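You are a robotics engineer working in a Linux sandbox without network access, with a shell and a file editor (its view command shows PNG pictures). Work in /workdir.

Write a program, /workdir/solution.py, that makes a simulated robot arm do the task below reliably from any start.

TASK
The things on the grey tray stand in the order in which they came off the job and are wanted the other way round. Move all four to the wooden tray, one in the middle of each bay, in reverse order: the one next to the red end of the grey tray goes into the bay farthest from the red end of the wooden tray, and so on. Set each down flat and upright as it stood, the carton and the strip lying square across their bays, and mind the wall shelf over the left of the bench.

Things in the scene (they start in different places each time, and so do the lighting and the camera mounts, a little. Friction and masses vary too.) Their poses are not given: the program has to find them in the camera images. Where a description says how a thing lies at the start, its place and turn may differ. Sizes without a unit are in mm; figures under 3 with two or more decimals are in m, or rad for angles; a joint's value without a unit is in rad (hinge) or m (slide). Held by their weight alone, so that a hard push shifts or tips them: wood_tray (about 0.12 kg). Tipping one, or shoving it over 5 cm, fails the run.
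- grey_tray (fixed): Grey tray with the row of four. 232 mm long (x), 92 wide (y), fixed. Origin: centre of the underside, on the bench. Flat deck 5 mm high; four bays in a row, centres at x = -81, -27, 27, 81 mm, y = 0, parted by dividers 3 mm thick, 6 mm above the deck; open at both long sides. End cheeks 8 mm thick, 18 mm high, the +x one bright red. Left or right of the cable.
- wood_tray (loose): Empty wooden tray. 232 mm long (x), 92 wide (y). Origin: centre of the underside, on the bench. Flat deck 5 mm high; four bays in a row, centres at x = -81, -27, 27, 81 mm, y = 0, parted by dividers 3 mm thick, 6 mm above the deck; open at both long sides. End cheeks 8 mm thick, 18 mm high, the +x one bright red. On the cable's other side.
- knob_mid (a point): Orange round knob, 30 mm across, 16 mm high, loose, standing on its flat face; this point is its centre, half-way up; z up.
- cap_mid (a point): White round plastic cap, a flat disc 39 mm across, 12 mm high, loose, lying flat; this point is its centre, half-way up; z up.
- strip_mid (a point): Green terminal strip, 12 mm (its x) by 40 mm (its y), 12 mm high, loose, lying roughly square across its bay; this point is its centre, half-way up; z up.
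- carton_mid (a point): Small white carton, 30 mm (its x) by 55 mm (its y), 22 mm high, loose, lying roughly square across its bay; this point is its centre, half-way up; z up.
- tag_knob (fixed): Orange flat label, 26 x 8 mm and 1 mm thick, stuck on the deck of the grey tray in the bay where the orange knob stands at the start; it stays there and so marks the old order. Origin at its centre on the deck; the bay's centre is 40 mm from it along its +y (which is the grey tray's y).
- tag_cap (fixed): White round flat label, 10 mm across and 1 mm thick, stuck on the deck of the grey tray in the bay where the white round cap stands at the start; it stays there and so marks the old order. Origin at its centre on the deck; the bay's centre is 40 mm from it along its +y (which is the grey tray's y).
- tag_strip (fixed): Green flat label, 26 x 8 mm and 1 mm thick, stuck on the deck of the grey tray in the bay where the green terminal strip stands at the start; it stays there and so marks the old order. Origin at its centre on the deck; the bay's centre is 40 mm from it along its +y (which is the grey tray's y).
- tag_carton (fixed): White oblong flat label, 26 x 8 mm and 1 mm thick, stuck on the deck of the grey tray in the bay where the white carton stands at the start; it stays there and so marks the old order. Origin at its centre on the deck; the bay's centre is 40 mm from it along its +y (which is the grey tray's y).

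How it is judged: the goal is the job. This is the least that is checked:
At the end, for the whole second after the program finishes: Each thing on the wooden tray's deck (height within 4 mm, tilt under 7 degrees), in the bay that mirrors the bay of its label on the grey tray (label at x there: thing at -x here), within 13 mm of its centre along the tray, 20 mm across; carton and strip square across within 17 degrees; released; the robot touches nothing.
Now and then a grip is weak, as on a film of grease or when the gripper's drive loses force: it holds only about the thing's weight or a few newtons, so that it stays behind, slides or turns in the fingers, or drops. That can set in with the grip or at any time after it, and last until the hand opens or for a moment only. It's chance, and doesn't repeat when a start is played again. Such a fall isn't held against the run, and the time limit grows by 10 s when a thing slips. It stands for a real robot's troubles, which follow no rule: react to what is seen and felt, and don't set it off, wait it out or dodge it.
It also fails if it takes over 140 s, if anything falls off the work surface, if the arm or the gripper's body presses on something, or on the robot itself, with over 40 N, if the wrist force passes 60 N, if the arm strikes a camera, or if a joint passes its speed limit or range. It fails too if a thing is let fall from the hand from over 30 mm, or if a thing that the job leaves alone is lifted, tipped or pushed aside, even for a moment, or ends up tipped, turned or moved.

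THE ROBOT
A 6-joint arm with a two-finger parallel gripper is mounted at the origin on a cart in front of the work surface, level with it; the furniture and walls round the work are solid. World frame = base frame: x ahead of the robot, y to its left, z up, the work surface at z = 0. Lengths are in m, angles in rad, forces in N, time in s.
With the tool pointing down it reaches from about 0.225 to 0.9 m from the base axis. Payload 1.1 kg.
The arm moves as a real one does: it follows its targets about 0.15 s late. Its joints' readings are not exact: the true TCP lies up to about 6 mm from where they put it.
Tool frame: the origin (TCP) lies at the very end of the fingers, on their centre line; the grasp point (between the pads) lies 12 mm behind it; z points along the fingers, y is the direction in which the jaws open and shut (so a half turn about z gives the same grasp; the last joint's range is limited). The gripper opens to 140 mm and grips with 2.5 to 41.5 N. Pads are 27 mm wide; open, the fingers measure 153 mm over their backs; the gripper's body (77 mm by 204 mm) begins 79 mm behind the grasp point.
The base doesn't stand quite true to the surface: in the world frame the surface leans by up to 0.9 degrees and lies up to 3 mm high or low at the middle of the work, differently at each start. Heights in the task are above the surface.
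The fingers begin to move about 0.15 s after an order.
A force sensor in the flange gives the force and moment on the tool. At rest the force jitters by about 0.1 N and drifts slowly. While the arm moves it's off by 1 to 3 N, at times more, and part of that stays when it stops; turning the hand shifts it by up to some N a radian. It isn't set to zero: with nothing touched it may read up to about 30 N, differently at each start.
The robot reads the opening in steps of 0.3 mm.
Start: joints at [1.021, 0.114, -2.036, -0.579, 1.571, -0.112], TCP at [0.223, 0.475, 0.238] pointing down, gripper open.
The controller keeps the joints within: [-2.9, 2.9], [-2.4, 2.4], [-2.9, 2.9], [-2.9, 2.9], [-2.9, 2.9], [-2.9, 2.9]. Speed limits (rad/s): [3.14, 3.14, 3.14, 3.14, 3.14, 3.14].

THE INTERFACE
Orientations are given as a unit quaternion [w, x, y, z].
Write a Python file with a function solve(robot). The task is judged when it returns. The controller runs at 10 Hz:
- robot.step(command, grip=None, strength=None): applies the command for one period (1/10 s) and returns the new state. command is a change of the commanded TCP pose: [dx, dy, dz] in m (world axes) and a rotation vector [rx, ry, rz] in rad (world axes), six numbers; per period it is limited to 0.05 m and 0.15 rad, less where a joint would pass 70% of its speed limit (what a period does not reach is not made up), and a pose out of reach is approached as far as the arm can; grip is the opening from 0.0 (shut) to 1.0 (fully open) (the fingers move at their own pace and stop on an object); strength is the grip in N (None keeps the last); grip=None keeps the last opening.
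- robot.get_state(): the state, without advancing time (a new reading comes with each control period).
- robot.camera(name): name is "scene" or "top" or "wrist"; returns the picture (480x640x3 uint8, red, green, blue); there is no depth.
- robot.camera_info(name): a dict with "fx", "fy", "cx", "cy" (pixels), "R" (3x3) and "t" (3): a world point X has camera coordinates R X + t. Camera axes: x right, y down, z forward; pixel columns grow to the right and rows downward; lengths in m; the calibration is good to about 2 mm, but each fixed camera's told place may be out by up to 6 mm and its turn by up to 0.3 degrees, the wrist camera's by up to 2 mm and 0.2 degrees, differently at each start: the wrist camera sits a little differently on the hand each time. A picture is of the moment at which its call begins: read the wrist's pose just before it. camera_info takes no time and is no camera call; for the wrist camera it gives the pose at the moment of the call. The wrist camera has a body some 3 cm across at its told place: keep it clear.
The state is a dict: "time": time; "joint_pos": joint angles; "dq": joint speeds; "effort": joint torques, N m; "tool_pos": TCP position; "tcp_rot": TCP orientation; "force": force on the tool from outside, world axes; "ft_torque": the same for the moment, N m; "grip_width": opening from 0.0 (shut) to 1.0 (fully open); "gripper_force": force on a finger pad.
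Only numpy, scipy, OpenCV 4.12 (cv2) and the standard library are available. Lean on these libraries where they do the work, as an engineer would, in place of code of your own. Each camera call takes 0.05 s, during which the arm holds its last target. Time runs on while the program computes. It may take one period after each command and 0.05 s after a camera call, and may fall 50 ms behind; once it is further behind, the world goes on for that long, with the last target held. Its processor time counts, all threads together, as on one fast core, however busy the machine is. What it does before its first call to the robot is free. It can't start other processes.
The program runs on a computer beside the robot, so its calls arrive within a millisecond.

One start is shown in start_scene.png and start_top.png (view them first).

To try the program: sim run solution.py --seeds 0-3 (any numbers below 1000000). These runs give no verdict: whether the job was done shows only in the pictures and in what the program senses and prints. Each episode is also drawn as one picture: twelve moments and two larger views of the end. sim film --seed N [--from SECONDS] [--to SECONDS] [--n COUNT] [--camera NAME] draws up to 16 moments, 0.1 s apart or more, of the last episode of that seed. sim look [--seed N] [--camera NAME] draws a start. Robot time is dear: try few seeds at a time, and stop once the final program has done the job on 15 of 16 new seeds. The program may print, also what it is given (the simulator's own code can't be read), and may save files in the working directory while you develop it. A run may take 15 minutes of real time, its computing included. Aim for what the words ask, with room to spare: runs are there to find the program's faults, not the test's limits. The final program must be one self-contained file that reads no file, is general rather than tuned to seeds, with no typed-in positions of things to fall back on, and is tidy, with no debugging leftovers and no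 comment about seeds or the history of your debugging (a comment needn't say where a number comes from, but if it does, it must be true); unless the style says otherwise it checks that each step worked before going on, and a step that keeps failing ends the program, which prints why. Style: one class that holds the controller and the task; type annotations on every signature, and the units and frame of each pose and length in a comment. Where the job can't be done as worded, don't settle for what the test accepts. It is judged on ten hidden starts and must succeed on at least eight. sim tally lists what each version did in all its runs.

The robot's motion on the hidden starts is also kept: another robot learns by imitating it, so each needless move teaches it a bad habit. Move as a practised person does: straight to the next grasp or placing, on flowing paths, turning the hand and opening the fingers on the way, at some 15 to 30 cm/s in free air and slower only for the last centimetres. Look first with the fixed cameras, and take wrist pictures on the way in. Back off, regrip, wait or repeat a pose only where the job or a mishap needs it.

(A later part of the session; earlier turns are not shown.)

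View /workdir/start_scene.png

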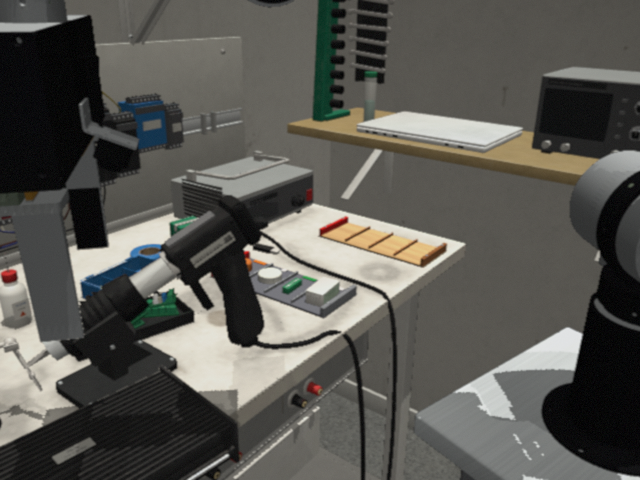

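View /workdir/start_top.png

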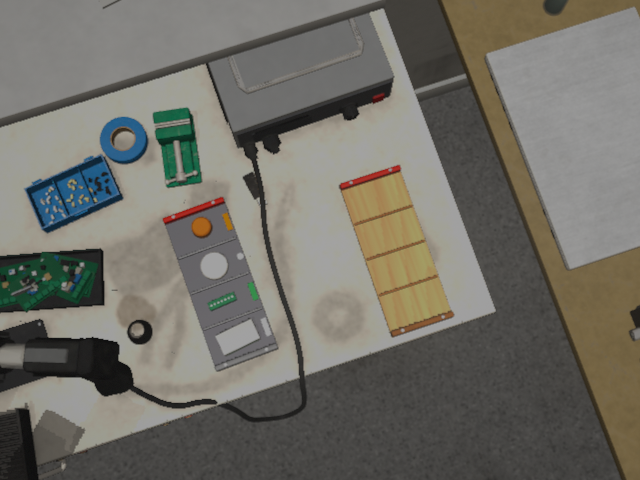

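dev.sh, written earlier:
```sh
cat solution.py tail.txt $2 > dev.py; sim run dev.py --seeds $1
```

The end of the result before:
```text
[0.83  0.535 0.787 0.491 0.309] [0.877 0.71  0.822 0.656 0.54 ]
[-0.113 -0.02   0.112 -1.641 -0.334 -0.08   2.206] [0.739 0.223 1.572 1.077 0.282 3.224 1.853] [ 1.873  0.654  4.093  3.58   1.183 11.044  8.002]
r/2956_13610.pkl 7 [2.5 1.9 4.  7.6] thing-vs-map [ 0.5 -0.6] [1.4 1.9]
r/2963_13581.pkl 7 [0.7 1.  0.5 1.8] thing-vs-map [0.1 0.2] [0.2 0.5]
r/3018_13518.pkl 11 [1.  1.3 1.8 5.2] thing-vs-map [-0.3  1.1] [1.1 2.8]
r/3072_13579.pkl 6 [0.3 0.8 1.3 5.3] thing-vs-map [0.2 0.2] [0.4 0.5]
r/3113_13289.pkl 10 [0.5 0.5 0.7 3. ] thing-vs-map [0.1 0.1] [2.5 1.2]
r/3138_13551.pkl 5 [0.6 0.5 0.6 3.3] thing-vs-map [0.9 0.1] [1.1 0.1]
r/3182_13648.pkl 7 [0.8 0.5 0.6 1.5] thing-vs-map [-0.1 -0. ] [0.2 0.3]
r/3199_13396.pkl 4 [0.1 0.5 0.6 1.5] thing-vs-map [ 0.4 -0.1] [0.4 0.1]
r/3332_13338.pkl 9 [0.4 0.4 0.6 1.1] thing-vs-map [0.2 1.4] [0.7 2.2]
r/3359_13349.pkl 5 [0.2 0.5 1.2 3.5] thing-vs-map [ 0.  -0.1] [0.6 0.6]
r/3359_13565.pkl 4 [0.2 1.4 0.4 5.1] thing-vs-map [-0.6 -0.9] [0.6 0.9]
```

```bash
cd /workdir && cat solution.py
```

```bash
cd /workdir && cat t6.py; cat dev.sh; cat tail.txt; cat fin.py; ls; sim tally
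```

```text
"""Move four things from the grey tray to the wooden tray, in reverse order.

The top camera finds the bench, the trays and the things; the wrist camera refines them on the
way in. Each grasp is chosen so that the wide gripper body clears the bench's fittings.

Lengths are in m, angles in rad, forces in N, times in s. Poses are in the world frame:
  flat pose  [x, y, z, yaw]              centre of the underside of something that lies level
  hand pose  [x, y, z, yaw, tilt, roll]  TCP; tilt about the jaws' axis, then roll about tool x
Other arrays:
  outline  rows [x, y, z, nx, ny, nz, foot, r, g, b] in the object's frame: a point of an upper
           edge, its outward normal, the height at which it shows when the wall below it faces the
           camera (NaN: not to be used then), and colour weights that are higher inside than out
  grasp    [turn, tilt, roll, lift, shift, gap]: the hand's yaw from the thing's, its tilt and
           roll, the fingertips' height over the thing's underside, the hand's offset along the
           jaws, and the room left between each pad and the thing
  boxes    rows [x, y, z, yaw, hx, hy, hz]: centre, turn about z and half sizes
"""
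from __future__ import annotations

from itertools import product
from typing import Any, Callable

import cv2
import numpy as np
from numpy.lib.stride_tricks import sliding_window_view
from scipy.optimize import linear_sum_assignment
from scipy.spatial.transform import Rotation

Array = np.ndarray
View = dict[str, Array]  # a picture (NaN where nothing can be seen) and its camera
Colour = tuple[float, float, float]

RED, GREEN, WARM, COOL = (1.0, -1.5, 0.5), (-1.0, 1.8, -0.8), (1.0, 0.0, -1.0), (-1.0, 0.0, 1.0)
WHITE, LIGHT, DARK = (0.0, 0.0, 1.0), (0.5, 0.5, 0.0), (-0.5, -0.5, 0.0)
BORDER = 80  # px of blank added round each picture

# Things: size (m, own x, y, z), colour, and for the round ones the radius of the flat top (m).
SIZE = {"knob": (0.030, 0.030, 0.016), "cap": (0.039, 0.039, 0.012),
        "strip": (0.012, 0.040, 0.012), "carton": (0.030, 0.055, 0.022)}
COLOUR = {"knob": WARM, "cap": WHITE, "strip": GREEN, "carton": WHITE, "grey": DARK, "wood": WARM}
ON_WOOD = {"knob": (1.0, 0.0, -1.8), "cap": COOL, "strip": GREEN, "carton": COOL}
ROUND = {"knob": 0.0141, "cap": 0.0191}
MATCH = {"knob": 0.40, "cap": 0.33, "strip": 0.45, "carton": 0.33}  # least score of a sighting

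# Trays (m, tray frame).
BAYS = (-0.081, -0.027, 0.027, 0.081)
DECK, CHEEK, HALF_LENGTH, HALF_WIDTH = 0.005, 0.018, 0.116, 0.046
TRAY = np.array([(0, 0, DECK / 2, 0, HALF_LENGTH, HALF_WIDTH, DECK / 2)]  # deck, dividers, cheeks
                + [(x, 0, 0.0055, 0, 0.0015, HALF_WIDTH, 0.0055) for x in (-0.054, 0, 0.054)]
                + [(x, 0, CHEEK / 2, 0, 0.004, HALF_WIDTH, CHEEK / 2) for x in (-0.112, 0.112)])
BAY_ORDER = (3, 0, 2, 1)  # each pick lies across from the placing before it

# The bench frame: origin at its front right corner, x towards the wall, y to the left.
BENCH_SEARCH = np.array([0.44, -0.285, 0.0, 0.262])  # flat pose round which the corner is sought
FITTINGS = np.array([  # keep-out boxes (m, bench frame), measured with the cameras and by touch
    (0.119, 0.618, 0.104, -0.367, 0.029, 0.130, 0.104),  # heat gun
    (0.440, 0.155, 0.047, 0.0, 0.100, 0.125, 0.047),     # power unit
    (0.455, 0.155, 0.061, 0.0, 0.075, 0.105, 0.061),     # its handle
    (0.150, -0.192, 0.085, 0.0, 0.400, 0.150, 0.085),    # side shelf and the space below it
    (0.435, 0.600, 0.500, 0.0, 0.150, 0.550, 0.100)])    # wall shelf
BENCH_MIDDLE = 0.27  # m, bench y half-way between the heat gun and the side shelf

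# The hand (m, tool frame).
STROKE, PAD_HALF, FINGER = 0.140, 0.0135, 0.0065
HAND = np.array([(0, 0, -0.146, 0, 0.025, 0.102, 0.044),             # body
                 (0, 0, -0.097, 0, 0.022, 0.068, 0.006),             # finger carriages
                 (-0.038, 0, -0.108, 0, 0.014, 0.016, 0.020),        # bracket
                 (0.077, -0.010, -0.173, 0, 0.018, 0.018, 0.018),    # camera
                 (0, 0, -0.230, 0, 0.028, 0.028, 0.045)])            # wrist
PAD_LOOK = np.array([0.00154, -0.00109, -0.0024])  # mean offset of the pads' dark outline
LAG = np.array([0.9, 0.38, 0.09])  # share of each of the last three moves not yet carried out

ROOM, FINGER_ROOM = 0.011, 0.0025  # m wanted round the fittings, and between fingers and trays
CARRY, LOOK = 0.060, 0.115         # m, TCP over the bench when carrying and when looking round
STRAIGHT = 0.022                   # m of vertical motion at each end of a route
SPEED, CREEP, ACCEL = 0.28, 0.016, 0.8  # m/s, m/s, m/s^2
TURN_LENGTH = 0.24                 # m of path that one rad of turning counts as
GRIP, TOUCH, BUMP = 14.0, 3.5, 14.0  # N
ATTEMPTS = 6


class TrayReverser:
    """Perception, grasp planning, motion control and the task's sequence."""

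    def __init__(self, robot: Any) -> None:
        self.robot = robot
        self.state = robot.get_state()
        position, rotation = self._tool()
        yaw = np.arctan2(rotation[1, 0], rotation[0, 0])
        self.hand = np.r_[position, yaw, 0.0, 0.0]  # hand pose last asked for
        self.sent = (position, Rotation.from_matrix(rotation))  # the controller's target
        self.moves = np.zeros((3, 3))  # m, world: the last three moves, newest first
        self.trim = np.zeros(3)  # m, world: added to the target to cancel the servo's offset
        self.free_force = np.array(self.state["force"])  # N, world: reading with nothing touched
        self.opening = STROKE  # m
        self.route = self.hand[None]  # hand poses
        self.times = self.left = np.zeros(1)  # s from the route's start; m still to go
        self.clock = self.stamp = 0.0  # s along the route; robot time of the last step on it
        self.mount = np.zeros(3)  # m, tool frame: correction of the wrist camera's place
        self.poses: dict[str, Array] = {}  # flat poses of the bench, the trays and the things
        self.bay: dict[str, float] = {}  # m, wooden tray's x at which each thing belongs
        self.outlines = {(name, ground): self._outline(name, ground) for name in [*COLOUR, "bench"]
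                         for ground in ("grey", "wood", "bench")}
        self.sighted: set[str] = set()  # trays that the wrist camera has seen
        self.oddments = np.zeros((0, 7))  # boxes, bench frame: small loose items to leave alone
        self.wary = False  # after a mishap the hand lands more slowly
        self.astray = False  # whether the thing in work may be far from its last known pose
        self.held: str | None = None
        self.held_width = 0.0  # m
        self.room = ROOM  # m, grows after a bump

    # ---------------------------------------------------------------- the task

    def run(self) -> None:
        """Do the job. Raises RuntimeError, with the reason, if it has to give up."""
        todo = self._survey()
        self._calibrate_mount()
        for _ in range(ATTEMPTS):
            for name in todo:
                self._transfer(name)
            todo = self._inspect()
            if not todo:
                return
        raise RuntimeError(f"still out of place: {', '.join(todo)}")

    def _transfer(self, name: str) -> None:
        """Bring one thing to its bay, starting again from wherever a mishap leaves it."""
        for attempt in range(ATTEMPTS):
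            self.wary = attempt > 0
            try:
                if not self.held:
                    pick, place = self._plan(name)
                    self._pick(name, pick)
                self._place(name, place)
                return
            except RuntimeError as mishap:
                print(f"{name}: {mishap}")
            if not self.held:
                self._find(name)
                if self._in_bay(name):
                    return
        raise RuntimeError(f"the {name} is not in its bay after {ATTEMPTS} attempts")

    def _pick(self, name: str, grasp: Array) -> None:
        def goal() -> Array:
            return self._hand_pose(name, self.poses[name], grasp)

        width = float(self._width(name, grasp))
        opening = width + 2 * grasp[5]
        self.astray = True
        self._start_route(goal(), opening)
        if self.hand[2] < CARRY / 2:
            self._follow(self.left[0] - STRAIGHT)
        self.opening = opening
        touched = self._land(self._nearest_tray(self.poses[name]), goal)
        if touched and self.hand[2] - self.route[-1, 2] > SIZE[name][2] - grasp[3] - 0.003:
            raise RuntimeError("a finger came down on something")
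        self._move_fingers(0.0)
        self.held_width = self.state["grip_width"] * STROKE
        if abs(self.held_width - width) > 0.004:
            self._move_fingers(opening)
            raise RuntimeError(f"the fingers closed to {self.held_width * 1000:.0f} mm")
        self.poses[name][:2] += grasp[4] * self._about_z(self.hand[3])[:2, 1]
        self.held, self.astray = name, False

    def _place(self, name: str, grasp: Array) -> None:
        def goal() -> Array:
            return self._hand_pose(name, self._target(name), grasp)

        self._start_route(goal(), self.held_width)
        touched = self._land("wood", goal)
        for _ in range(5):
            if touched:
                break
            self._step(self.hand - (0, 0, 0.0012, 0, 0, 0))
            touched = self._touches()
        self.held = None
        self._move_fingers(self.held_width + 2 * min(grasp[5], 0.006))
        view = self._look("wrist")
        self._sight_tray(view, "wood")
        self.poses[name] = self._target(name)
        if not self._sight_thing(view, name, 0.012) or not self._in_bay(name):
            raise RuntimeError("not seen in the middle of its bay after the release")

    def _land(self, tray: str, goal: Callable[[], Array]) -> bool:
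        """Finish the route, aiming it by wrist pictures of the tray; True if it ends on a touch."""
        for left in (0.03,) if tray in self.sighted else (0.12, 0.03):  # m still to go
            self._follow(left)
            self._sight_tray(self._look("wrist"), tray)
            self._retarget(goal())
        if tray not in self.sighted:
            self._brake()
            raise RuntimeError(f"the wrist camera does not see the {tray} tray")
        return self._follow(0.0, feel=True)

    def _inspect(self) -> list[str]:
        """Lift the hand clear and return the things that are not in their bays."""
        self._rise(LOOK)
        view = self._look("wrist")
        self._sight_tray(view, "wood")
        for name in self.bay:
            if self._in_sight(view, name) and not self._sight_thing(view, name, 0.012):
                self._find(name)
        return [name for name in self.bay if not self._in_bay(name)]

    def _find(self, name: str) -> None:
        """Look for a thing where it was left, or else all round from places behind that spot."""
        self._rise(CARRY)
        self._move_fingers(self.opening)
        views = [self._look("wrist")]
        if not self.astray and any(self._sight_thing(views[0], name, r) for r in (0.003, 0.012)):
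            return
        bench = self.poses["bench"]
        spot = np.r_[self.poses[name][:2], bench[2] + 0.09, bench[3]]
        for offset in ((-0.04, 0, 0), (-0.02, -0.06, 0), (-0.09, 0.04, 0)):  # m, bench axes
            above = np.r_[self._offset(spot, offset), 0, 0]
            hands = np.array([self._aside(above, distance) for distance in np.arange(0, 0.16, 0.03)])
            self._start_route(hands[self._room(hands, self.opening).argmax()], self.opening)
            self._follow(0.0)
            self._settle()
            views.append(self._look("wrist"))
            if self._scan(views, name):
                return
        raise RuntimeError(f"the {name} cannot be found standing upright")

    def _target(self, name: str) -> Array:
        """Flat pose in which the thing belongs."""
        return self._offset(self.poses["wood"], (self.bay[name], 0, DECK))

    def _in_bay(self, name: str) -> bool:
        along, across, _ = self._local(self._target(name), self.poses[name])
        turn = 0.0 if name in ROUND else self._wrap(self.poses[name][3] - self.poses["wood"][3])
        slack = min((0.050 - SIZE[name][0]) / 2, 0.008)  # m, keeps it off the dividers
        return abs(along) < slack and abs(across) < 0.012 and abs(turn) < 0.17

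    # ---------------------------------------------------------------- finding things

    def _survey(self) -> list[str]:
        """Map the scene with the top camera; return the things in the order of moving."""
        view = self._look("top")
        score, bench = self._search(view, "bench", BENCH_SEARCH, 0.025, (0.0,))
        if score < 0.4:
            raise RuntimeError("the bench's corner is not seen")
        self.poses["bench"] = self._fit(view, "bench", bench, bench, (0.01, 0.01, 1e-5, 0.1))
        self._survey_trays(self._without_cable(view))
        self._survey_oddments(view)
        names = list(SIZE)
        found = [[self._search(view, name, self._offset(self.poses["grey"], (x, 0, DECK)), 0.012,
                               self._turns(name, 0.27)) for name in names] for x in BAYS]
        scores = np.array([[score for score, _ in row] for row in found])
        chosen = linear_sum_assignment(-scores)[1]
        for bay, column in enumerate(chosen):
            name, (score, pose) = names[column], found[bay][column]
            if score < 0.28:
                raise RuntimeError(f"the {name} is not seen on the grey tray")
            self.poses[name] = self._fit(view, name, pose, pose, (0.01, 0.01, 1e-5, 0.2))
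            self.bay[name] = -BAYS[bay]
        return [names[chosen[bay]] for bay in BAY_ORDER]

    def _survey_trays(self, view: View) -> None:
        """Find each tray from its red cheek; the warmer deck is the wooden one."""
        log = np.nan_to_num(np.log(view["image"]))
        red = cv2.morphologyEx(np.uint8(log @ RED > 0.6), cv2.MORPH_CLOSE, np.ones((15, 15)))
        trays = []
        for contour in cv2.findContours(red, cv2.RETR_EXTERNAL, cv2.CHAIN_APPROX_SIMPLE)[0]:
            points = self._unproject(view, contour[:, 0], CHEEK)[:, :2]
            centre, (a, b), angle = cv2.minAreaRect(np.float32(points))
            if not (0.06 < max(a, b) < 0.11 and min(a, b) < 0.022):
                continue
            yaw = self._wrap(np.radians(angle) + (np.pi / 2 if a > b else 0.0))
            guesses = [self._offset(np.r_[centre, 0, yaw + flip], (0.004 - HALF_LENGTH, 0, 0))
                       for flip in (0, np.pi)]
            _, pose = max((self._search(view, name, guess, 0.012, np.linspace(-0.075, 0.075, 7))
                           for name in ("grey", "wood") for guess in guesses), key=lambda f: f[0])
            deck = [self._offset(pose, (x, 0.035, DECK))[:3] for x in np.linspace(-0.1, 0.1, 25)]
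            u, v = self._project(view, np.array(deck)).round().astype(int).T
            trays.append((np.mean(log[v, u] @ WARM), pose))
< truncated lines 278-606 >
... float,
                 picking: bool) -> tuple[Array, Array]:
        """For each turn, the cheapest grasp of a thing at a flat pose, and its cost."""
        shifts = (0.0, 0.005, -0.005) + ((0.010, -0.010) if picking else ())
        grasps = np.array(list(product(turns, [tilt], (0.0, 0.06, -0.06), [lift], shifts,
                                       (0.007, 0.003))))
        turn, _, roll, _, shift, gap = grasps.T
        costs = 0.4 * np.abs(turn) + 10 * np.abs(roll) + 150 * (0.007 - gap)
        costs += np.abs(shift) * (60 if picking else 100)
        if picking:
            gap += np.abs(shift)  # the closing fingers draw the thing to their middle
        else:
            costs += 600 * np.abs(shift * np.sin(turn))  # a bay leaves little room along the tray
        hands, widths = self._hand_pose(name, pose, grasps), self._width(name, grasps)
        clutter = [self._placed(TRAY, self.poses[tray]) for tray in ("grey", "wood")]
        clutter.append(self._placed(self.oddments, self.poses["bench"]))
        for other in SIZE.keys() - {name}:
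            half = np.array(SIZE[other]) / 2
            clutter.append(self._placed(np.r_[0, 0, half[2], 0, half][None], self.poses[other]))
        fingers = self._fingers(widths, widths + 2 * gap)
        costs += 3000 * (FINGER_ROOM - self._clearance(hands, fingers, np.vstack(clutter), FINGER_ROOM))
        costs += 1500 * (self.room - self._room(hands, (widths + 2 * gap).max()))
        costs = costs.reshape(len(turns), -1)
        rows, cheapest = np.arange(len(turns)), costs.argmin(1)
        return grasps.reshape(len(turns), -1, 6)[rows, cheapest], costs[rows, cheapest]

    @staticmethod
    def _width(name: str, grasp: Array) -> Array:
        """The thing's size (m) between the pads."""
        return np.where(np.abs(grasp[..., 0]) < np.pi / 4, SIZE[name][1], SIZE[name][0])

    def _hand_pose(self, name: str, pose: Array, grasp: Array) -> Array:
        """Hand pose for each grasp of a thing at a flat pose."""
        turn, tilt, roll, lift, shift, _ = grasp.T
        yaw = pose[3] + turn
        ahead = np.clip(0.02 * tilt, -0.007, 0.007)  # brings a tilted pad's low corner to the middle
        rise = PAD_HALF * np.abs(np.sin(tilt)) + self._width(name, grasp) / 2 * np.abs(np.sin(roll))
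        return np.stack([pose[0] + ahead * np.cos(yaw) - shift * np.sin(yaw),
                         pose[1] + ahead * np.sin(yaw) + shift * np.cos(yaw),
                         pose[2] + lift + rise, yaw, tilt, roll], axis=-1)

    @staticmethod
    def _fingers(narrow: Array, wide: Array) -> Array:
        """For each pair of openings (m), the two boxes (tool frame) that the fingers sweep."""
        boxes = np.tile([0, 0, -0.045, 0, PAD_HALF, 0, 0.045], (len(wide), 2, 1))
        boxes[..., 1] = np.outer((narrow + wide) / 4 + FINGER / 2, (-1, 1))
        boxes[..., 5] = ((wide - narrow) / 4 + FINGER / 2)[:, None]
        return boxes

    def _room(self, hands: Array, opening: float) -> Array:
        """Room (m) between the hand and the bench's fittings, counted up to what is wanted."""
        parts = np.vstack([HAND, self._fingers(np.zeros(1), np.array([opening]))[0]])
        return self._clearance(hands, np.tile(parts, (len(hands), 1, 1)),
                               self._placed(FITTINGS, self.poses["bench"]), self.room)

    def _clearance(self, hands: Array, parts: Array, boxes: Array, enough: float) -> Array:
        """For each hand pose, the separation (m) of its parts from the boxes, up to enough."""
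        tool = self._rotation(hands).as_matrix()
        axes = Rotation.from_euler("z", -boxes[:, 3:4]).as_matrix()
        centres = hands[:, None, :3] + parts[..., :3] @ tool.transpose(0, 2, 1)
        # Separating axes, in each box's frame: its own three first, the rest only where needed.
        apart = np.einsum("bij,hpbj->hpbi", axes, centres[:, :, None] - boxes[:, :3])
        turned = axes @ tool[:, None]
        extent = np.einsum("hbij,hpj->hpbi", np.abs(turned), parts[..., 4:])
        gaps = (np.abs(apart) - extent - boxes[:, 4:]).max(-1)
        h, p, b = np.nonzero(gaps < enough)
        edges = turned[h, b].transpose(0, 2, 1)
        lines = np.hstack([edges, np.cross(edges[:, None], np.eye(3)[:, None]).reshape(-1, 9, 3)])
        spans = (np.abs(lines @ apart[h, p, b, :, None]) - np.abs(lines) @ boxes[b, 4:, None]
                 - np.abs(lines @ turned[h, b]) @ parts[h, p, 4:, None])[..., 0]
        lengths = np.linalg.norm(lines, axis=-1)
        spans = np.where(lengths > 0.01, spans / np.maximum(lengths, 0.01), -np.inf)
        gaps[h, p, b] = np.maximum(gaps[h, p, b], spans.max(1, initial=-np.inf))
        return np.minimum(gaps.min((1, 2)), enough)

    # ---------------------------------------------------------------- routes

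    def _start_route(self, goal: Array, opening: float) -> None:
        """Up, across and down to a hand pose, by the shortest way that has room."""
        height = self.poses["bench"][2] + CARRY
        start, end = self.hand.copy(), goal.copy()
        start[2], end[2] = max(start[2], height), max(end[2], height)
        exits = [[], [self._aside(start, 0.05)], [self._aside(start, 0.09)]]
        if start[2] > end[2] + 0.05:
            level = np.r_[end[:2], start[2], end[3:]]
            exits += [[self._aside(start + share * (level - start), distance)]
                      for share in (0.45, 0.6, 0.7, 0.8) for distance in (0.0, 0.05, 0.1, 0.15)]
        entries = [[], [self._aside(end, 0.05)], [self._aside(end, 0.09)]]
        ways = [np.array([self.hand, start, *a, *b, end, goal]) for a, b in product(exits, entries)]
        best = (-np.inf, None)
        for way in sorted(ways, key=lambda w: self._lengths(w).sum()):
            path = self._rounded(way)
            checked = np.vstack([path[::4], goal])
            room = self._room(checked, opening)
            if room.min() > best[0] + 0.001:
                best = (room.min(), path)
            if room.min() > min(room[0], room[-1]) - 0.001:
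                break
        if best[0] < 0.002:
            raise RuntimeError("there is no room for the hand")
        self._time_route(best[1])

    def _rise(self, height: float) -> None:
        """Straight up until the TCP is at least height (m) over the bench."""
        lift = self.poses["bench"][2] + height - self.hand[2]
        if lift > 0.015:
            self._time_route(self._rounded(np.array([self.hand, self.hand + (0, 0, lift, 0, 0, 0)])))
            self._follow(0.0)
            self._settle()

    def _aside(self, hand: Array, distance: float) -> Array:
        """The hand pose moved by distance (m) towards the middle of the bench."""
        bench = self.poses["bench"]
        side = np.sign(BENCH_MIDDLE - self._local(bench, hand)[1])
        return hand + np.r_[self._about_z(bench[3])[:, 1] * side * distance, 0, 0, 0]

    @staticmethod
    def _lengths(path: Array) -> Array:
        """Length (m) of each step of a path of hand poses, turning included."""
        return np.linalg.norm(np.diff(path, axis=0) * np.repeat((1, TURN_LENGTH), 3), axis=1)

    def _rounded(self, way: Array) -> Array:
        """Closely spaced hand poses along a chain of them, with its corners rounded."""
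        way = way[np.r_[True, self._lengths(way) > 1e-4]]
        lengths = self._lengths(way)
        cuts = np.minimum(0.09, lengths / 2)
        cuts[[0, -1]] = np.clip(lengths[[0, -1]] - STRAIGHT, lengths[[0, -1]] / 4, 0.09)
        reaches = np.diff(way, axis=0) * (cuts / lengths)[:, None]
        u = np.linspace(0, 1, 20)[:, None]
        bends = [corner - (1 - u) ** 2 * before + u ** 2 * after
                 for corner, before, after in zip(way[1:-1], reaches, reaches[1:])]
        path = np.vstack([way[0], *bends, way[-1]])
        done = np.r_[0, np.cumsum(self._lengths(path))]
        marks = np.linspace(0, done[-1], int(done[-1] / 0.002) + 3)
        return np.stack([np.interp(marks, done, column) for column in path.T], axis=1)

    def _time_route(self, path: Array) -> None:
        """Make a path the route, slowing to a creep at the end if it lands."""
        steps = self._lengths(path)
        done = np.cumsum(steps) - steps / 2
        left = steps.sum() - done
        speeds = np.minimum(np.sqrt(2 * ACCEL * np.minimum(done, left)), SPEED)
        if path[-1, 2] < self.poses["bench"][2] + CARRY - 0.015:
            rate = 3.0 if self.wary else 4.5  # 1/s
            speeds = np.minimum(speeds, CREEP + rate * np.maximum(left - 0.0025, 0))
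        self.route, self.times = path, np.r_[0, np.cumsum(steps / speeds)]
        self.left = np.r_[np.cumsum(steps[::-1])[::-1], 0]
        self.clock, self.stamp = 0.0, np.inf

    def _retarget(self, goal: Array) -> None:
        """Bend the rest of the route so that it ends at a corrected hand pose."""
        ready = np.interp(-0.018, -self.left, self.times)
        share = np.clip((self.times - self.clock) / max(ready - self.clock, 0.2), 0, 1)
        self.route = self.route + share[:, None] * (goal - self.route[-1])

    # ---------------------------------------------------------------- control

    def _follow(self, left: float, feel: bool = False) -> bool:
        """Go on until left (m) of the route remains; with feel, stop on a touch and say so."""
        until = np.interp(-left, -self.left, self.times)
        while self.clock < until:
            now = self.robot.get_state()["time"]
            self._advance(np.clip(now - self.stamp, 0.1, 0.13))
            self.stamp = now
            if feel and self._touches():
                return True
            self._check_force()
            self._check_hold()
        return False

    def _advance(self, seconds: float) -> None:
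        self.clock = float(np.clip(self.clock + seconds, 0, self.times[-1]))
        self._step(self._on_route(self.clock))

    def _on_route(self, time: float) -> Array:
        """Hand pose at a time (s) along the route."""
        return np.array([np.interp(time, self.times, column) for column in self.route.T])

    def _settle(self) -> None:
        """Let the arm catch up with its target."""
        for _ in range(2):
            self._step(self.hand)

    def _brake(self) -> None:
        for seconds in (0.05, 0.02, 0.0):
            self._advance(seconds)

    def _touches(self) -> bool:
        """Whether the hand has come down on something; if so, it takes the load off."""
        low = self.hand[2] - self.route[-1, 2] < STRAIGHT
        if not low or self.state["force"][2] - self.free_force[2] < TOUCH:
            return False
        self.hand[2] = self.state["tool_pos"][2] + 0.001
        return True

    def _check_force(self) -> None:
        """Track the force sensor's drift; after a bump, back off along the route."""
        change = self.state["force"] - self.free_force
        if np.linalg.norm(change) > BUMP and self.clock > 0.25:
            for seconds in (-0.25, -0.1, -0.05):
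                self._advance(seconds)
            self.room += 0.005
            raise RuntimeError(f"bumped into something with {np.linalg.norm(change):.0f} N")
        self.free_force += np.clip(0.4 * change, -0.6, 0.6)

    def _check_hold(self) -> None:
        if self.held and self.state["grip_width"] * STROKE < self.held_width - 0.006:
            name, self.held = self.held, None
            spot = self._on_route(self.clock - 0.3)  # where the hand was when it let go
            if np.linalg.norm((spot - self.route[0])[:2]) > 0.012:
                self.poses[name], self.astray = spot[:4], True
            self.opening = self.held_width + 0.014
            self._brake()
            raise RuntimeError("slipped out of the fingers")

    def _move_fingers(self, opening: float) -> None:
        """Set the opening (m) and wait until the fingers have got there or hold something."""
        self.opening = opening
        for count in range(15):
            before = self.state["grip_width"]
            self._step(self.hand, servo=False)
            self._touches()
            width = self.state["grip_width"]
            stopped = count > 1 and abs(width - before) * STROKE < 0.001
            if stopped or abs(width * STROKE - opening) < 0.0015:
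                return

    def _step(self, hand: Array, servo: bool = True) -> None:
        """One control period towards a hand pose."""
        position, rotation = self.sent
        move = self._limited(hand[:3] + self.trim - position, 0.045)
        turn = self._limited((self._rotation(hand) * rotation.inv()).as_rotvec(), 0.145)
        self.state = self.robot.step(np.r_[move, turn], grip=self.opening / STROKE, strength=GRIP)
        self.sent = (position + move, Rotation.from_rotvec(turn) * rotation)
        self.moves = np.vstack([hand[:3] - self.hand[:3], self.moves[:2]])
        self.hand = hand.copy()
        free = np.linalg.norm(self.state["force"] - self.free_force) < TOUCH
        if servo and free and np.abs(self.moves).max() < 0.012:
            error = hand[:3] - LAG @ self.moves - self.state["tool_pos"]
            self.trim = np.clip(self.trim + 0.3 * error, -0.005, 0.005)

    # ---------------------------------------------------------------- geometry

    def _tool(self) -> tuple[Array, Array]:
        """The TCP's measured position (m, world) and rotation matrix."""
        state = self.robot.get_state()
        return np.array(state["tool_pos"]), Rotation.from_quat(np.roll(state["tcp_rot"], -1)).as_matrix()

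    @staticmethod
    def _rotation(hand: Array) -> Rotation:
        return Rotation.from_euler("ZYX", hand[..., 3:] * (1, -1, 1) + (0, 0, np.pi))

    @staticmethod
    def _about_z(yaw: float) -> Array:
        cos, sin = np.cos(yaw), np.sin(yaw)
        return np.array([[cos, -sin, 0], [sin, cos, 0], [0, 0, 1]])

    @staticmethod
    def _wrap(angle: float) -> float:
        """The angle, give or take half turns, nearest to zero."""
        return (angle + np.pi / 2) % np.pi - np.pi / 2

    @staticmethod
    def _limited(vector: Array, most: float) -> Array:
        return vector * min(1.0, most / max(np.linalg.norm(vector), 1e-9))

    def _offset(self, pose: Array, offset: Any) -> Array:
        """A flat pose moved by an offset (m) in its own frame."""
        return np.r_[pose[:3] + self._about_z(pose[3]) @ offset, pose[3]]

    def _local(self, frame: Array, pose: Array) -> Array:
        """A pose's position (m) in the frame of a flat pose."""
        return (pose[:3] - frame[:3]) @ self._about_z(frame[3])

    def _placed(self, boxes: Array, pose: Array) -> Array:
        """Boxes given in the frame of a flat pose, in the world frame."""
        return np.c_[boxes[:, :3] @ self._about_z(pose[3]).T + pose[:3],
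                     boxes[:, 3] + pose[3], boxes[:, 4:]]


def solve(robot: Any) -> None:
    try:
        TrayReverser(robot).run()
        print("Done: all four things stand in their bays, in reverse order.")
    except RuntimeError as failure:
        print(f"Stopped: {failure}")
```

```text
from offl import *
import pickle,glob,itertools
orig=S.linear_sum_assignment;M=[]
def spy(m):
    s=sorted(-m[range(4),p].sum() for p in itertools.permutations(range(4)));r=orig(m);M.append([*(-m[r])[np.argsort(r[1])],s[-1]-s[-2]]);return r
S.linear_sum_assignment=spy;old=pickle.load(open('d/surv.pkl','rb'));E=[]
for d,(T,th) in zip(D,old):
    c=S.TrayReverser(Mock(d));c._survey();E.append(np.r_[(c.poses['grey']-T['grey'])[[0,1,3]],(c.poses['wood']-T['wood'])[[0,1,3]],max(np.linalg.norm((c.poses[t[0]]-t[1])[:2]) for t in th)]*1000)
print(np.min(M,0),np.median(M,0));print(np.mean(E,0),np.std(E,0),np.abs(E).max(0))
sys.argv=['','old/3332_13338.pkl']
import rv
for f in sorted(glob.glob('r/*.pkl')):
    log,pics=pickle.load(open(f,'rb'));c=S.TrayReverser(rv.M(pics[0]));c._survey();c.mount=pics[3]['mount'];X=[];P0={n:c.poses[n].copy() for n in S.SIZE};g0=c.poses['grey'].copy();Z=[]
    for p in pics[2:]:
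        if c._ground(np.r_[p['s']['tool_pos'],0])!='grey' and c.sighted: continue
        c.robot=rv.M(p);c.state=p['s'];v=c._look('wrist');c._sight_tray(v,'grey');X.append(c.poses['grey']*1000)
        for n in ('knob','strip'):
            q=c.poses[n].copy()
            if c._in_sight(v,n) and c._sight_thing(v,n,.004): Z.append(c._local(q,c.poses[n])[:2]*1000)
            c.poses[n]=q
    print(f,len(X),np.ptp(X[1:],axis=0).round(1),'thing-vs-map',np.mean(Z,0).round(1) if Z else '',np.abs(Z).max(0).round(1) if Z else '')
cat solution.py tail.txt $2 > dev.py; sim run dev.py --seeds $1


import pickle as _pk, time as _tm, os as _os
class _Rec:
    def __init__(s, r): s.r=r; s.log=[]; s.pics=[]; s.c=None; s.hook=None
    def get_state(s): return s.r.get_state()
    def camera_info(s,n): return s.r.camera_info(n)
    def camera(s,n):
        st=s.r.get_state(); i=s.r.camera_info(n); im=s.r.camera(n)
        s.pics.append(dict(n=n,s=st,i=i,im=im)); return im
    def step(s,c,grip=None,strength=None):
        if s.pics and 'poses' not in s.pics[-1]:
            for p in s.pics:
                if 'poses' not in p: p['poses']={k:v.copy() for k,v in s.c.poses.items()}; p['mount']=s.c.mount.copy(); p['held']=s.c.held
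        if s.hook: grip,strength=s.hook(s,grip,strength)
        st=s.r.step(c,grip=grip,strength=strength); s.log.append(dict(st,cmd=np.array(c),grip=grip,hand=s.c.hand.copy(),held=s.c.held,ff=s.c.free_force.copy(),trim=s.c.trim.copy(),end=s.c.route[-1].copy())); return st
class _Dev(TrayReverser):
    def _plan(s,n):
        a,b=super()._plan(n); f=lambda g:f"{np.degrees(g[:3]).round()} {(g[3:]*1000).round()}"
        print(f"{s.state['time']:.1f} {n} {s.bay[n]} {f(a)} -> {f(b)}"); return a,b
    def _touches(s):
        f=s.state['force']-s.free_force;z=s.state['tool_pos'][2]; r=super()._touches()
        if r and (s.held or s.opening<.001 or s.clock<s.times[-1] or f[2]>20): print(f"    touch {'place' if s.held else 'PICK'} dz {(z-s.route[-1,2])*1000:.1f} F {f.round(1)}")
        return r
    def _find(s,n):
        super()._find(n); print(f"    {s.state['time']:.1f} found {n} on {s._ground(s.poses[n])} {(s.poses[n]*1000).round()} score {s._sc:.2f}")
    def _search(s,*a):
        r=super()._search(*a); s._sc=r[0]; return r
_HOOK=None
def solve(robot):
    r=_Rec(robot); c=r.c=_Dev(r); r.hook=_HOOK
    try: c.run(); print('Done')
    except RuntimeError as e: print('Stopped',e)
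    finally:
        for p in r.pics:
            if 'poses' not in p: p['poses']={k:v.copy() for k,v in c.poses.items()}; p['mount']=c.mount.copy(); p['held']=c.held
        print('  '.join(f"{n} {(c._local(c._target(n),c.poses[n])[:2]*1000).round(1)} {np.degrees(c._wrap(c.poses[n][3]-c.poses['wood'][3])):.0f}" for n in c.bay))
        _os.makedirs('r',exist_ok=True); g=r.pics[0]['i']; e=-np.array(g['R']).T@g['t']
        fn=f"r/{e[0]*1e4:.0f}_{e[2]*1e4:.0f}.pkl"; _pk.dump((r.log,r.pics),open(fn,'wb')); print(fn)
import pickle,sys,cv2,numpy as np
ims=[]
for a in sys.argv[1:]:
    f,_,t=a.partition(':');log,pics=pickle.load(open(f,'rb'));p=min(pics,key=lambda p:abs(p['s']['time']-float(t or 999)))
    im=cv2.resize(p['im'][70:450,190:490,::-1],None,fx=1.5,fy=1.5,interpolation=cv2.INTER_CUBIC)
    if not t:
        import solution as S
        class M:
            get_state=lambda s:pics[0]['s'];camera_info=lambda s,c:pics[0]['i'];camera=lambda s,c:pics[0]['im']
        c=S.TrayReverser(M());v=c._look('top');g=pics[1]['poses']['grey']
        G=np.stack(np.meshgrid(np.arange(.125,-.125,-.001),np.arange(.05,-.05,-.001),[.01],indexing='ij'),-1).reshape(-1,3)
        im[:250,:100]=np.nan_to_num(c._sample(v,c._project(v,G@c._about_z(g[3]).T+g[:3]).reshape(250,100,2)))[:,:,::-1].clip(0,255)
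    cv2.putText(im,a[2:],(110,20),0,.6,(0,0,255),2);ims.append(im)
ims+=[ims[0]*0]*(-len(ims)%4)
cv2.imwrite('pics/o.png',np.vstack([np.hstack(ims[k:k+4]) for k in range(0,len(ims),4)]))
cal.py
cal2.py
crop.py
d
dev.py
dev.sh
ed.py
explore.py
explore2.py
explore3.py
explore4.py
fin.py
gunfit.py
hook1.txt
kin.py
mont.py
offl.py
old
ov.py
per.py
pics
probe.py
prof.py
r
replay.py
rv.py
sh.py
solution.py
start_scene.png
start_top.png
t1.py
t2.py
t3.py
t4.py
t5.py
t6.py
tail.txt
u.py
vis.py
version 1, probe.py: 36 runs, on seeds 0-35; peak wrist force 0 N, highest fall 0 mm, largest shift of a thing to be left alone 0 mm
version 2, explore.py: 1 runs, on seeds 3; peak wrist force 1 N, highest fall 0 mm, largest shift of a thing to be left alone 0 mm
version 3, explore2.py: 1 runs, on seeds 3; peak wrist force 23 N, highest fall 0 mm, largest shift of a thing to be left alone 0 mm
version 4, explore3.py: 1 runs, on seeds 3; peak wrist force 10 N, highest fall 0 mm, largest shift of a thing to be left alone 0 mm
version 5, explore4.py: 1 runs, on seeds 3; peak wrist force 31 N, highest fall 0 mm, largest shift of a thing to be left alone 0 mm
version 6, dev.py: 2 runs, on seeds 0-1; peak wrist force 25 N, highest fall 0 mm, largest shift of a thing to be left alone 0 mm
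version 7, dev.py: 4 runs, on seeds 4,8,20,33; peak wrist force 25 N, highest fall 0 mm, largest shift of a thing to be left alone 0 mm
version 8, dev.py: 3 runs, on seeds 5-6,9; peak wrist force 50 N, highest fall 40 mm, largest shift of a thing to be left alone 0 mm
version 9, dev.py: 4 runs, on seeds 5,7,9,23; peak wrist force 16 N, highest fall 37 mm, largest shift of a thing to be left alone 0 mm
The program as it stands hasn't run.
```

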